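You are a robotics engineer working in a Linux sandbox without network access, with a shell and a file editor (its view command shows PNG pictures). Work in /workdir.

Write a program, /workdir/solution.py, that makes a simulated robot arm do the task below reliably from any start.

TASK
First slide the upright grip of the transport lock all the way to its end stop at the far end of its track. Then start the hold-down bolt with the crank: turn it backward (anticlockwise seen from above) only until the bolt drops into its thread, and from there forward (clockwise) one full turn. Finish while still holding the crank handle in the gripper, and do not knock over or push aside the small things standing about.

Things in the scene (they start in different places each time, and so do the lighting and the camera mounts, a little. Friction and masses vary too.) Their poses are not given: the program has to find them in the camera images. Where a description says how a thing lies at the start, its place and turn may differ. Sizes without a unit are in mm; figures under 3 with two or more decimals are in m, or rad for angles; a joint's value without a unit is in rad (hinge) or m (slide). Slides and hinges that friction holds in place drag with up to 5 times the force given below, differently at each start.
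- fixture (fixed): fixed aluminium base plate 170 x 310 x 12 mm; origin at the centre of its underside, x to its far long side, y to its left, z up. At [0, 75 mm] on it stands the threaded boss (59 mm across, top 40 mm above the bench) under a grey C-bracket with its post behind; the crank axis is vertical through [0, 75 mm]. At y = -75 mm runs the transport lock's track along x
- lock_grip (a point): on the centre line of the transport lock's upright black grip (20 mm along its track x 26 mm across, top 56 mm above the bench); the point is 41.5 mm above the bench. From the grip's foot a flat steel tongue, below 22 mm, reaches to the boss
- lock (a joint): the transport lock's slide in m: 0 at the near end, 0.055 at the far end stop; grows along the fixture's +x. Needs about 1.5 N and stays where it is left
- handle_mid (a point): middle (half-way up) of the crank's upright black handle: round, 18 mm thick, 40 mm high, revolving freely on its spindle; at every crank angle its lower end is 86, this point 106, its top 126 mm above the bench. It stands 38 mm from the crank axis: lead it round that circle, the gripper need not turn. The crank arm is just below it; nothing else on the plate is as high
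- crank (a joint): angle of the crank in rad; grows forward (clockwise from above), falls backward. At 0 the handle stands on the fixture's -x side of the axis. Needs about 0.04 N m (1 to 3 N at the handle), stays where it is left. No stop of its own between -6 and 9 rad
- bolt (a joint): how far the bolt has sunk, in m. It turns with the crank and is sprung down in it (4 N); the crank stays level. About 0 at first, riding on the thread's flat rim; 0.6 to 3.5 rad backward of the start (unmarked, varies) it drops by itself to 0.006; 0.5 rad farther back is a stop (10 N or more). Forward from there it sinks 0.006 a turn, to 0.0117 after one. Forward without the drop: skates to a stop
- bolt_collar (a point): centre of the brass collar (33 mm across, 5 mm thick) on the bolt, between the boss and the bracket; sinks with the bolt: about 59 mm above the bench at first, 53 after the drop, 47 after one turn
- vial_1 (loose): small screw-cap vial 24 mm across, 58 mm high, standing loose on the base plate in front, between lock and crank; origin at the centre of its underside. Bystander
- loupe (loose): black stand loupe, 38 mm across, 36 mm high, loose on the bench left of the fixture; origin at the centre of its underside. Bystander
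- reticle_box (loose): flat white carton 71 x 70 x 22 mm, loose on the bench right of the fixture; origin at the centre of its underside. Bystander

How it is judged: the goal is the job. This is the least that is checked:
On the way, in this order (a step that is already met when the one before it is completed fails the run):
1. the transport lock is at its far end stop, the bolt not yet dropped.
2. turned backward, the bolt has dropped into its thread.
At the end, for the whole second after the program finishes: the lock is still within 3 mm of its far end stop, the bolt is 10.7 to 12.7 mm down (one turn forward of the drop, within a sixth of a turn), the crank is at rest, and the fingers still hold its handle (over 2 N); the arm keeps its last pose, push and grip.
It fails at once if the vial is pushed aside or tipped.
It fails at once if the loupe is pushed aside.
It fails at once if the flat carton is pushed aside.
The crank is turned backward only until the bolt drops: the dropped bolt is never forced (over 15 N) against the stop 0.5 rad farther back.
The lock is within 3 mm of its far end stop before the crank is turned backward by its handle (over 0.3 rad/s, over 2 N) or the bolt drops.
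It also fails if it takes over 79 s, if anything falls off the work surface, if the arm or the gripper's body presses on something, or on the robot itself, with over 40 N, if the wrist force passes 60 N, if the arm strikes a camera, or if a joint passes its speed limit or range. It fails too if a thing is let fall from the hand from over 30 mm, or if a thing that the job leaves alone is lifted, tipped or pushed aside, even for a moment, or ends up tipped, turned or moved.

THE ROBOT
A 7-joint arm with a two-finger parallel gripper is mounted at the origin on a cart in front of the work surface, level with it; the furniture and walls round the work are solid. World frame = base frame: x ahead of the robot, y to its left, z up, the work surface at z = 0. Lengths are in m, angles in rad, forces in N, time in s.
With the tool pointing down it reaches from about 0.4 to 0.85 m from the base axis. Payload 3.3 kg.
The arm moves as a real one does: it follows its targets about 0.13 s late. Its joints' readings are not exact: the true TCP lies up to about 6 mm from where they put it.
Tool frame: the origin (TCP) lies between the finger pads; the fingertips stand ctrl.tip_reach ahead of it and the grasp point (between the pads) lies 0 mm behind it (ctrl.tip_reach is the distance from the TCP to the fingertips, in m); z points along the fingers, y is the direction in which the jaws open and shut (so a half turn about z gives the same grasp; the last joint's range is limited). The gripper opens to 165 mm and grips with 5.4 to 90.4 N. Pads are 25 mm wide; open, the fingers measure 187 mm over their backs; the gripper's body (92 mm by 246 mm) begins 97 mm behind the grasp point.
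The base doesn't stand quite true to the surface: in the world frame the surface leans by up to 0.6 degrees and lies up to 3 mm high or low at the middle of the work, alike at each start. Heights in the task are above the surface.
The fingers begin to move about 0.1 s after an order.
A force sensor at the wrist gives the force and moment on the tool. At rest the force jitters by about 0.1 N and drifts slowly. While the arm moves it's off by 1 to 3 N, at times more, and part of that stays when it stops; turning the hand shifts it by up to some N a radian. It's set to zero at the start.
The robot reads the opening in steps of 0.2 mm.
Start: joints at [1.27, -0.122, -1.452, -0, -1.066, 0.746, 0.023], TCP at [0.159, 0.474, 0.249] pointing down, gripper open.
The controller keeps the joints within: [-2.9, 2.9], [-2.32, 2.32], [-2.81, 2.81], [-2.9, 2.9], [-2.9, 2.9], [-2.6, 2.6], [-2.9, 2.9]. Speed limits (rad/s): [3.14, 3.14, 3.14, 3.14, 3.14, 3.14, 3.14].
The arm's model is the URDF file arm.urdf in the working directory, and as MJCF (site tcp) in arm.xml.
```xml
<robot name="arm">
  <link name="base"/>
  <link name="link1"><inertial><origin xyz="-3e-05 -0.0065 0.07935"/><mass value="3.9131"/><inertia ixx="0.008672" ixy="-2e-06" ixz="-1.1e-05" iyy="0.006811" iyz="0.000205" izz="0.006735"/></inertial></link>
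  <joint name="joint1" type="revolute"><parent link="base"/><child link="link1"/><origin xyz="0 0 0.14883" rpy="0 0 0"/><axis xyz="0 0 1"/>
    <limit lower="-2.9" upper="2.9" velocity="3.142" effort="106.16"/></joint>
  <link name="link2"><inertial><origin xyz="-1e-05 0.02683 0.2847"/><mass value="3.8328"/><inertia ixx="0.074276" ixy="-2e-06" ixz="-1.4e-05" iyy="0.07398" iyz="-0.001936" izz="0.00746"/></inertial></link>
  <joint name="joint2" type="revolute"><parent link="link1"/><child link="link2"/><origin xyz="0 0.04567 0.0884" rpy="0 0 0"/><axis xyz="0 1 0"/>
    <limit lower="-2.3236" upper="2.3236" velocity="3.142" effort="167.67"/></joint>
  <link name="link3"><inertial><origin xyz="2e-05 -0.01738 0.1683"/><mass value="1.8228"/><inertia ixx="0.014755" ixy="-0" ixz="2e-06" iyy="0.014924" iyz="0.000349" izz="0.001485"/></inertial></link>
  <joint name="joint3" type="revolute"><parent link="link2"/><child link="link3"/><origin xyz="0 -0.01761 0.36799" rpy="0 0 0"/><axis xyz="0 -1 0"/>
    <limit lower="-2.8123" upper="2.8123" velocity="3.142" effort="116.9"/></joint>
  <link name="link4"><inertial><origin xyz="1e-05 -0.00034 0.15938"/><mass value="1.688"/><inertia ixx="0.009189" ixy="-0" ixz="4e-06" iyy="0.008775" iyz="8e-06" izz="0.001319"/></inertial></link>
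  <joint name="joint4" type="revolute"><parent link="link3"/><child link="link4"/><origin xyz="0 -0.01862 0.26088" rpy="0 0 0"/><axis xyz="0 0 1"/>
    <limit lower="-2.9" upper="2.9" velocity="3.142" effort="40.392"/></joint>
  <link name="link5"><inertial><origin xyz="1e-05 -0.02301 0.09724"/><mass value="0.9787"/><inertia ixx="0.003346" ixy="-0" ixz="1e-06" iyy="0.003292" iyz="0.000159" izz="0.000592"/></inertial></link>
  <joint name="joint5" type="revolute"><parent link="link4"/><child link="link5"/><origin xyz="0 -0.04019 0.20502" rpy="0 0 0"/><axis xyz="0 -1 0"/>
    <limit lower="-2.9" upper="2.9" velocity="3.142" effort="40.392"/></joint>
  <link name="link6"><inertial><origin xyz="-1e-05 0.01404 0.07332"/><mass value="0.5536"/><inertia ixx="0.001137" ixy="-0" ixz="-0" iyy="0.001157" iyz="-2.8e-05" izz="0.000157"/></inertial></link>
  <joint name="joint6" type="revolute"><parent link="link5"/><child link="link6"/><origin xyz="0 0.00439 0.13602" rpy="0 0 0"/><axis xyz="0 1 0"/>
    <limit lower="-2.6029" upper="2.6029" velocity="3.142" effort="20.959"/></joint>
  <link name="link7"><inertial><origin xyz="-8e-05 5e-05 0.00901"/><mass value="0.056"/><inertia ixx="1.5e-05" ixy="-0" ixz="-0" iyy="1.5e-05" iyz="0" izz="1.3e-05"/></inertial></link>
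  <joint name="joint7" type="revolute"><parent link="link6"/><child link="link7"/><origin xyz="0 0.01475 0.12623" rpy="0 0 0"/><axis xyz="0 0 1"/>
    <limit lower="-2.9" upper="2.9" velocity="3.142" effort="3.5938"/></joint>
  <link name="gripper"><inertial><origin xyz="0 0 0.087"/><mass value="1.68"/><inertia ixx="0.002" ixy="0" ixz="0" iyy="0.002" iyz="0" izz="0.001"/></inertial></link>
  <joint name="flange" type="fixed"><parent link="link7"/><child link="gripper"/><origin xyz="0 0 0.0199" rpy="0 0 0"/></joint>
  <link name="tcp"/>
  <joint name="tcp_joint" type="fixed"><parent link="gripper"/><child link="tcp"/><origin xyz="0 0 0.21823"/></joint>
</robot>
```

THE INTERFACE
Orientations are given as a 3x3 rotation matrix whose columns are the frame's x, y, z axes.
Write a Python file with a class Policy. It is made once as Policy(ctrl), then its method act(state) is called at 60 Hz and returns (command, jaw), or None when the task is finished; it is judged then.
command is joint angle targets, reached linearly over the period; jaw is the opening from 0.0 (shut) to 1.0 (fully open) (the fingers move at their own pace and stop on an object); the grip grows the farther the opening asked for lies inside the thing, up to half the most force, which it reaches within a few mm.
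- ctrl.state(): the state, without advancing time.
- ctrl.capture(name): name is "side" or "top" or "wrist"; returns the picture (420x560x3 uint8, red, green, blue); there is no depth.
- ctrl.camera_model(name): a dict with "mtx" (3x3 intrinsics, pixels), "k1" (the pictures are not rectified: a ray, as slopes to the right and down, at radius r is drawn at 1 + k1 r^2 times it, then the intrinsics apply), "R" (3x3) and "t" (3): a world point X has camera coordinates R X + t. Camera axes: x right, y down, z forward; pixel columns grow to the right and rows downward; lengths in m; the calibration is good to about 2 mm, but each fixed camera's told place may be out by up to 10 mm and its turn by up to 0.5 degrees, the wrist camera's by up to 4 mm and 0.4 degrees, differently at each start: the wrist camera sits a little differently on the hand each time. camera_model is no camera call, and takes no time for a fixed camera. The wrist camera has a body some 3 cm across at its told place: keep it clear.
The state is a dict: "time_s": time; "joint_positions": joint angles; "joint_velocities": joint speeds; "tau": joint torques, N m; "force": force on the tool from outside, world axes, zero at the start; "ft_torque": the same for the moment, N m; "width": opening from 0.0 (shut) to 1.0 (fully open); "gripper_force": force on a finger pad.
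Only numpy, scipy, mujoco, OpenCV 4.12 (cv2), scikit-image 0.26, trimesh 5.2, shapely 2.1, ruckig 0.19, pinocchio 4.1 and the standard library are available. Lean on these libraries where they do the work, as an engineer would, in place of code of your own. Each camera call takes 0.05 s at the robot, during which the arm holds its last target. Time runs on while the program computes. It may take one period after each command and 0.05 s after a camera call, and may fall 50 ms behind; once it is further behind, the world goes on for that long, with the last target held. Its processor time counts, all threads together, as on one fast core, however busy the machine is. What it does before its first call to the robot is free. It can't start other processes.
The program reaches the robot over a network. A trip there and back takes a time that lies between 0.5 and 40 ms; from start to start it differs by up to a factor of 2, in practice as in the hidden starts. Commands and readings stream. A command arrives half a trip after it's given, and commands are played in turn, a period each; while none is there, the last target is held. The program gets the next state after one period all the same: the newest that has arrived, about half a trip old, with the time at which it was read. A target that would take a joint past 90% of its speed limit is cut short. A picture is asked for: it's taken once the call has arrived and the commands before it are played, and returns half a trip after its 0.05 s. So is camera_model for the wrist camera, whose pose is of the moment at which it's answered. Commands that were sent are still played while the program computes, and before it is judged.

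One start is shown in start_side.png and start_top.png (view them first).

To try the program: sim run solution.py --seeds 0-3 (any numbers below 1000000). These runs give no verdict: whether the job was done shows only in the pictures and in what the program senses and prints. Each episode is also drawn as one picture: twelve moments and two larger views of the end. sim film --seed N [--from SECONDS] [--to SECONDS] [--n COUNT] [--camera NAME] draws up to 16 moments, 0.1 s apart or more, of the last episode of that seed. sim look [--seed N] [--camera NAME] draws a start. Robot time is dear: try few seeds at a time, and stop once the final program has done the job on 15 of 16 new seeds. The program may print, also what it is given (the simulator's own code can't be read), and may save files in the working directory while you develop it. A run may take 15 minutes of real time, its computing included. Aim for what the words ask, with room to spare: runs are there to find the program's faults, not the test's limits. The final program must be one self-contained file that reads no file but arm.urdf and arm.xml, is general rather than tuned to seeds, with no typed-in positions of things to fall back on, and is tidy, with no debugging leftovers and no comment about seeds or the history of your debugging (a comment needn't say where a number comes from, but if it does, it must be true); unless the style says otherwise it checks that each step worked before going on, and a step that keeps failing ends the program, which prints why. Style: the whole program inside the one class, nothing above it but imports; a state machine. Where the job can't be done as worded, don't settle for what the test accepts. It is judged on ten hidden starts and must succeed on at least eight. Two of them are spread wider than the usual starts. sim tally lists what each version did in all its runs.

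View /workdir/start_side.png

View /workdir/start_top.png

```bash
cd /workdir; ls -la; cat arm.xml; sim --help; nproc
```

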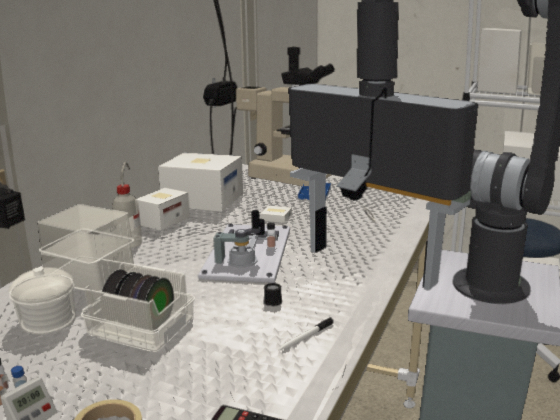

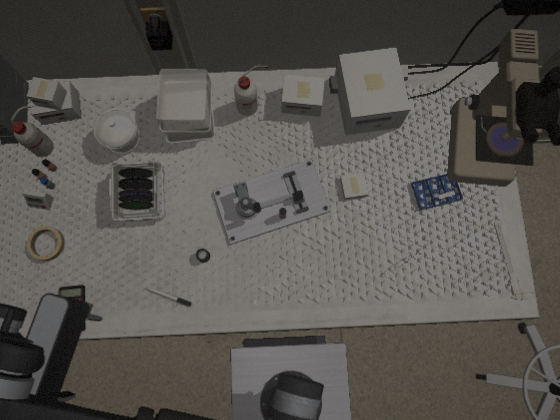

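```text
total 756
drwxr-xr-x  3 agent agent   4096 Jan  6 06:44 .
drwxr-xr-x 23 root  root    4096 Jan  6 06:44 ..
-rw-r--r--  1 agent agent   3474 Jan  1  1970 arm.urdf
-rw-r--r--  1 agent agent   2413 Jan  1  1970 arm.xml
drwxr-xr-x  2 agent agent   4096 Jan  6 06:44 pics
-rw-r--r--  1 agent agent 367330 Jan  1  1970 start_side.png
-rw-r--r--  1 agent agent 383495 Jan  1  1970 start_top.png
<mujoco model="arm">
  <compiler angle="radian" eulerseq="XYZ"/>
  <worldbody>
    <body name="link1" pos="0 0 0.14883" euler="0 0 0">
      <joint name="joint1" axis="0 0 1" range="-2.9 2.9" armature="0.672"/>
      <inertial pos="-3e-05 -0.0065 0.07935" mass="3.9131" fullinertia="0.008672 0.006811 0.006735 -2e-06 -1.1e-05 0.000205"/>
      <body name="link2" pos="0 0.04567 0.0884" euler="0 0 0">
        <joint name="joint2" axis="0 1 0" range="-2.3236 2.3236" armature="1.05"/>
        <inertial pos="-1e-05 0.02683 0.2847" mass="3.8328" fullinertia="0.074276 0.07398 0.00746 -2e-06 -1.4e-05 -0.001936"/>
        <body name="link3" pos="0 -0.01761 0.36799" euler="0 0 0">
          <joint name="joint3" axis="0 -1 0" range="-2.8123 2.8123" armature="0.514"/>
          <inertial pos="2e-05 -0.01738 0.1683" mass="1.8228" fullinertia="0.014755 0.014924 0.001485 -0 2e-06 0.000349"/>
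          <body name="link4" pos="0 -0.01862 0.26088" euler="0 0 0">
            <joint name="joint4" axis="0 0 1" range="-2.9 2.9" armature="0.079"/>
            <inertial pos="1e-05 -0.00034 0.15938" mass="1.688" fullinertia="0.009189 0.008775 0.001319 -0 4e-06 8e-06"/>
            <body name="link5" pos="0 -0.04019 0.20502" euler="0 0 0">
              <joint name="joint5" axis="0 -1 0" range="-2.9 2.9" armature="0.0869"/>
              <inertial pos="1e-05 -0.02301 0.09724" mass="0.9787" fullinertia="0.003346 0.003292 0.000592 -0 1e-06 0.000159"/>
              <body name="link6" pos="0 0.00439 0.13602" euler="0 0 0">
                <joint name="joint6" axis="0 1 0" range="-2.6029 2.6029" armature="0.0418"/>
                <inertial pos="-1e-05 0.01404 0.07332" mass="0.5536" fullinertia="0.001137 0.001157 0.000157 -0 -0 -2.8e-05"/>
                <body name="link7" pos="0 0.01475 0.12623" euler="0 0 0">
                  <joint name="joint7" axis="0 0 1" range="-2.9 2.9" armature="0.0065"/>
                  <inertial pos="-8e-05 5e-05 0.00901" mass="0.056" fullinertia="1.5e-05 1.5e-05 1.3e-05 -0 -0 0"/>
                  <body name="gripper" pos="0 0 0.0199" euler="0 0 0">
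                    <inertial pos="0 0 0.087" mass="1.68" diaginertia="0.002 0.002 0.001"/>
                    <site name="tcp" pos="0 0 0.21823"/>
                  </body>
                </body>
              </body>
            </body>
          </body>
        </body>
      </body>
    </body>
  </worldbody>
</mujoco>usage: sim [-h] {run,look,film,tally} ...

positional arguments:
  {run,look,film,tally}

options:
  -h, --help            show this help message and exit
4
```

```bash
cd /workdir; sim run --help; sim look --help; sim film --help; sim tally; for s in 1 2; do sim look --seed $s; done; ls pics; python -c "
import cv2
a=cv2.imread('start_top.png')[140:280,180:390];b=cv2.imread('start_side.png')[180:320,150:360]
import numpy as np
cv2.imwrite('z.png',np.vstack([cv2.resize(x,None,fx=5,fy=5,interpolation=cv2.INTER_CUBIC) for x in (a,b)]))"
```

View /workdir/z.png

```text
usage: sim run [-h] [--seeds SEEDS] [--film] program

positional arguments:
  program

options:
  -h, --help     show this help message and exit
  --seeds SEEDS
  --film
usage: sim look [-h] [--seed SEED] [--camera CAMERA]

options:
  -h, --help       show this help message and exit
  --seed SEED
  --camera CAMERA
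usage: sim film [-h] [--seed SEED] [--from START] [--to STOP] [--n N]
                [--camera CAMERA]

options:
  -h, --help       show this help message and exit
  --seed SEED
  --from START
  --to STOP
  --n N
  --camera CAMERA
no runs yet
picture: /workdir/pics/look_1.png
picture: /workdir/pics/look_2.png
look_1.png
look_2.png
```

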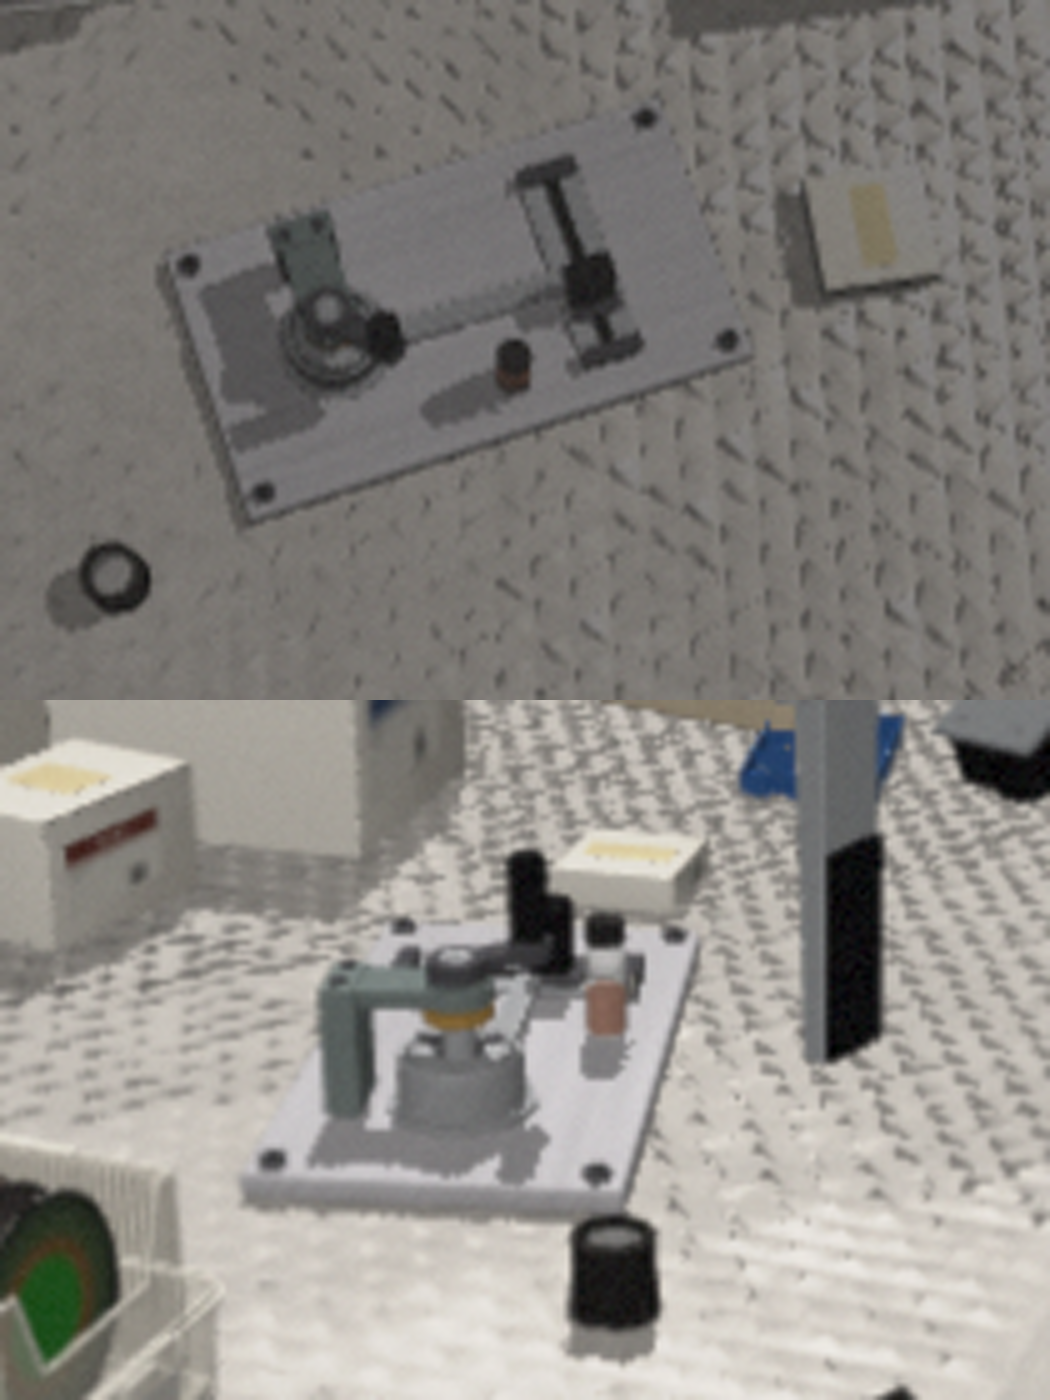

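View /workdir/pics/look_1.png

View /workdir/pics/look_2.png

```bash
cd /workdir; mkdir -p d; cat > p0.py <<'E'
import numpy as np, pickle, time
class Policy:
    def __init__(s,c):
        s.c=c
    def act(s,st):
        c=s.c
        d={n:(c.capture(n),c.camera_model(n)) for n in ('top','side','wrist')}
        d['st']=st
        print(st,c.tip_reach,[d[n][1] for n in ('top','side','wrist')], [a for a in dir(c) if a[0]!='_'])
        pickle.dump(d,open('d/s_%d.pkl'%(time.time_ns()),'wb'))
        return None
E
sim run p0.py --seeds 0-1; ls d
```

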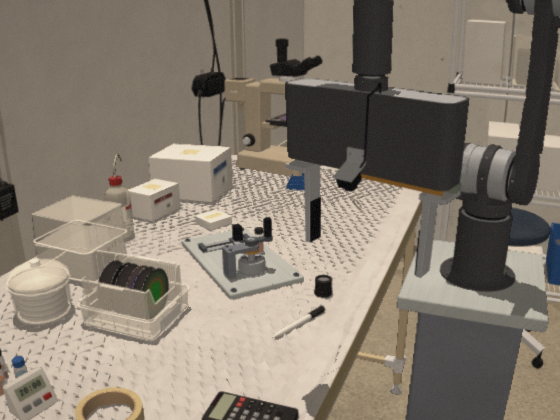

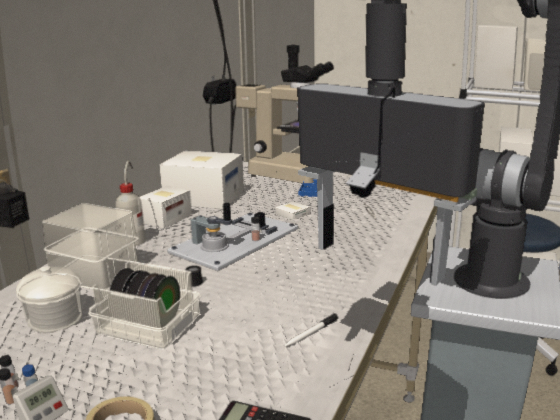

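```text
seed 0: ran (1.6 s)
  peaks (forces smoothed over 0.04 s; joint_speed as a share of its limit): {'wrist_N': 0.02, 'joint_speed': 0.0}
  printed:
    {'time_s': 0.0, 'joint_positions': array([ 1.27194693, -0.12011312, -1.45204292,  0.00172718, -1.06716234,
            0.74383235,  0.02170655]), 'joint_velocities': array([-3.27431454e-03, -1.41656249e-03, -2.25294006e-03,  7.49111048e-05,
            1.03597528e-03,  4.93748220e-03,  5.00564400e-04]), 'tau': array([-1.23531339e-01, -2.26108567e+01,  3.08270552e+01, -1.15797419e+00,
            2.47695691e+00,  1.29050998e-01,  4.70872016e-03]), 'force': array([0., 0., 0.]), 'ft_torque': array([-0.00193676, -0.00125277, -0.0029132 ]), 'gripper_force': 0.0, 'width': 0.9996610990075042} 0.011 [{'mtx': array([[486.27960406,   0.        , 277.682168  ],
           [  0.        , 486.27960406, 222.13199839],
           [  0.        ,   0.        ,   1.        ]]), 'k1': -0.007585406208957892, 'R': array([[-0.00703759, -0.9999615 , -0.00524212],
           [-0.97775104,  0.00798016, -0.20961686],
           [ 0.20965062,  0.00365029, -0.97776955]]), 't': array([0.04514608, 0.498379  , 1.30277303])}, {'mtx': array([[570.43577395,   0.        , 278.55807188],
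           [  0.        , 570.43577395, 214.45471449],
           [  0.        ,   0.        ,   1.        ]]), 'k1': -0.18767097763465074, 'R': array([[-0.92329945, -0.38393004, -0.01076337],
           [-0.12536414,  0.32773581, -0.93641501],
           [ 0.36304539, -0.86324212, -0.35072936]]), 't': array([0.43973659, 0.13335121, 1.20661702])}, {'mtx': array([[319.90926015,   0.        , 278.19917325],
           [  0.        , 319.90926015, 211.29651431],
           [  0.        ,   0.        ,   1.        ]]), 'k1': -0.041174586296144886, 'R': array([[ 0.94915238, -0.31480477, -0.0027794 ],
           [-0.30661635, -0.92639381,  0.21858847],
           [-0.07138751, -0.20662156, -0.97581318]]), 't': array([-0.01420322,  0.4613322 ,  0.56143596])}] ['PlanningError', 'camera_model', 'capture', 'state', 'tip_reach']
seed 1: ran (1.57 s)
  peaks (forces smoothed over 0.04 s; joint_speed as a share of its limit): {'wrist_N': 0.02, 'joint_speed': 0.0}
  printed:
    {'time_s': 0.0, 'joint_positions': array([ 1.27195039, -0.12010995, -1.45204776,  0.00172373, -1.06716136,
            0.74384152,  0.0216997 ]), 'joint_velocities': array([-0.00276437, -0.0001215 ,  0.00440022,  0.00309169,  0.00147371,
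            0.00229049,  0.00149963]), 'tau': array([-1.22848802e-01, -2.26057779e+01,  3.08294967e+01, -1.15192854e+00,
            2.48148097e+00,  1.31001585e-01,  4.62920096e-03]), 'force': array([0., 0., 0.]), 'ft_torque': array([ 0.00287477, -0.00657735,  0.00194598]), 'gripper_force': 0.0, 'width': 0.9996610990075042} 0.011 [{'mtx': array([[486.27960406,   0.        , 277.682168  ],
           [  0.        , 486.27960406, 222.13199839],
           [  0.        ,   0.        ,   1.        ]]), 'k1': -0.007585406208957892, 'R': array([[-0.01883829, -0.99980767, -0.00545445],
           [-0.98236356,  0.01952411, -0.18595871],
           [ 0.18602943,  0.0018551 , -0.98254242]]), 't': array([0.03869163, 0.45997198, 1.30790939])}, {'mtx': array([[570.43577395,   0.        , 278.55807188],
           [  0.        , 570.43577395, 214.45471449],
           [  0.        ,   0.        ,   1.        ]]), 'k1': -0.18767097763465074, 'R': array([[-0.93039894, -0.36652348, -0.00428354],
           [-0.13129288,  0.34414475, -0.92969165],
           [ 0.34222798, -0.86442173, -0.36831383]]), 't': array([0.43401523, 0.13318514, 1.22384484])}, {'mtx': array([[319.90926015,   0.        , 278.19917325],
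           [  0.        , 319.90926015, 211.29651431],
           [  0.        ,   0.        ,   1.        ]]), 'k1': -0.041174586296144886, 'R': array([[ 0.94915212, -0.31480555, -0.00277832],
           [-0.3066173 , -0.92639337,  0.21858901],
           [-0.07138685, -0.20662234, -0.97581306]]), 't': array([-0.01420642,  0.46133254,  0.56143208])}] ['PlanningError', 'camera_model', 'capture', 'state', 'tip_reach']
2 run
s_1799217933768748414.pkl
s_1799217935469764302.pkl
```

```bash
cd /workdir; cat > k.py <<'E'
import mujoco,numpy as np,pickle,glob,cv2
np.set_printoptions(precision=4,suppress=True,linewidth=160)
m=mujoco.MjModel.from_xml_path('arm.xml');dd=mujoco.MjData(m)
def fk(q):
    dd.qpos[:]=q;mujoco.mj_kinematics(m,dd);return dd.site_xpos[0].copy(),dd.site_xmat[0].reshape(3,3).copy()
E
python - <<'E'
from k import *
ims=[]
for f in sorted(glob.glob('d/s_*')):
    d=pickle.load(open(f,'rb'));p,R=fk(d['st']['joint_positions']);print(p,R)
    for n in('top','side','wrist'):
        c=d[n][1];print(n,-c['R'].T@c['t'])
    print(R.T@(-c['R'].T@c['t']-p),R.T@c['R'].T)
    ims.append(np.hstack([d['wrist'][0],d['top'][0]]))
cv2.imwrite('z.png',np.vstack(ims)[...,::-1])
E
for s in 2 3 4 5 6 7 8 9 10 11 12 13; do sim look --seed $s --camera top; done; ls pics
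```

View /workdir/z.png

```text
[0.1575 0.4747 0.2482] [[-0.3147 -0.9492 -0.002 ]
 [-0.9492  0.3147 -0.0008]
 [ 0.0014  0.0016 -1.    ]]
top [0.2093 0.0273 1.3708]
side [0.0025 1.1712 0.5764]
wrist [0.195  0.5389 0.447 ]
[-0.0724 -0.015  -0.1989] [[ 0.0001  0.9761  0.2172]
 [-1.     -0.0001  0.0011]
 [ 0.0011 -0.2172  0.9761]]
[0.1575 0.4747 0.2482] [[-0.3147 -0.9492 -0.002 ]
 [-0.9492  0.3147 -0.0008]
 [ 0.0014  0.0016 -1.    ]]
top [0.2145 0.0364 1.3785]
side [-0.0153  1.1667  0.5528]
wrist [0.195  0.5389 0.447 ]
[-0.0724 -0.015  -0.1989] [[ 0.0001  0.9761  0.2173]
 [-1.     -0.0001  0.0011]
 [ 0.0011 -0.2173  0.9761]]
picture: /workdir/pics/look_3.png
picture: /workdir/pics/look_4.png
picture: /workdir/pics/look_5.png
picture: /workdir/pics/look_6.png
picture: /workdir/pics/look_7.png
picture: /workdir/pics/look_8.png
picture: /workdir/pics/look_9.png
picture: /workdir/pics/look_10.png
picture: /workdir/pics/look_11.png
picture: /workdir/pics/look_12.png
picture: /workdir/pics/look_13.png
picture: /workdir/pics/look_14.png
look_1.png
look_10.png
look_11.png
look_12.png
look_13.png
look_14.png
look_2.png
look_3.png
look_4.png
look_5.png
look_6.png
look_7.png
look_8.png
look_9.png
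```

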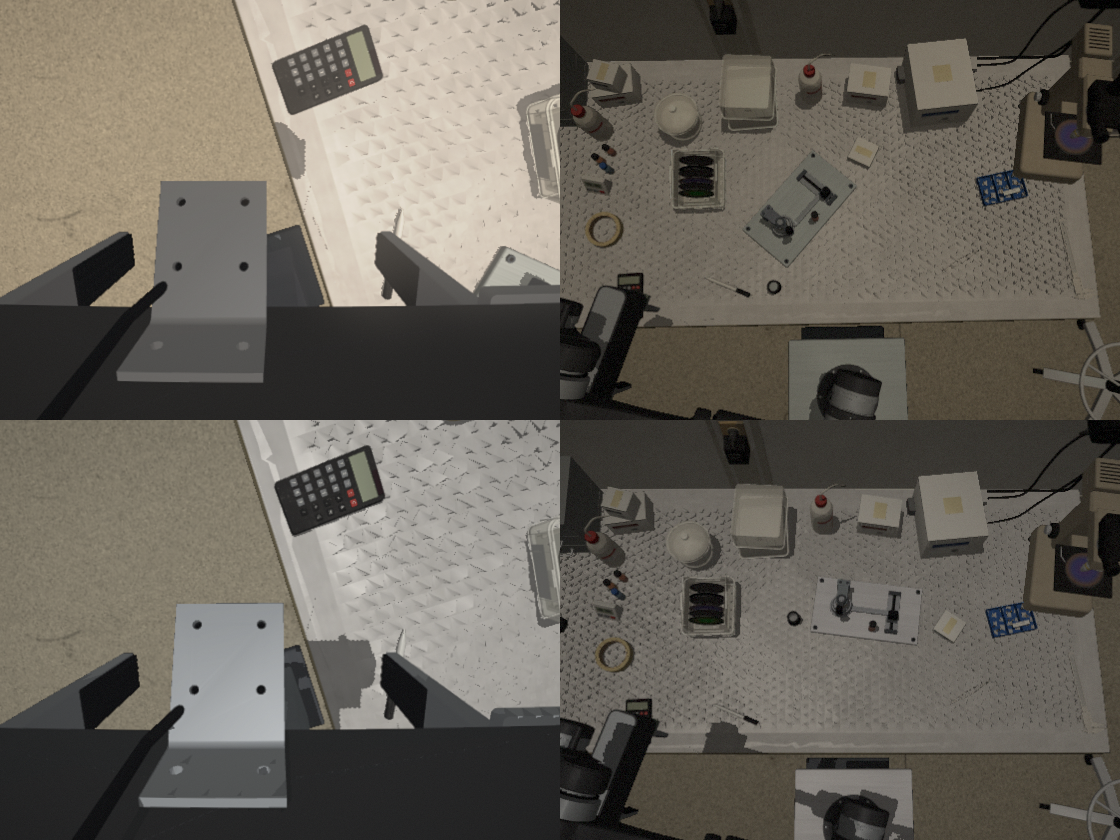

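```bash
cd /workdir; python - <<'E'
import cv2,numpy as np
ims=[cv2.resize(cv2.imread(f'pics/look_{i}.png')[90:330,130:430],None,fx=1.6,fy=1.6,interpolation=cv2.INTER_CUBIC) for i in range(3,15)]
cv2.imwrite('z.png',np.vstack([np.hstack(ims[i:i+4]) for i in (0,4,8)]))
E
```

View /workdir/z.png

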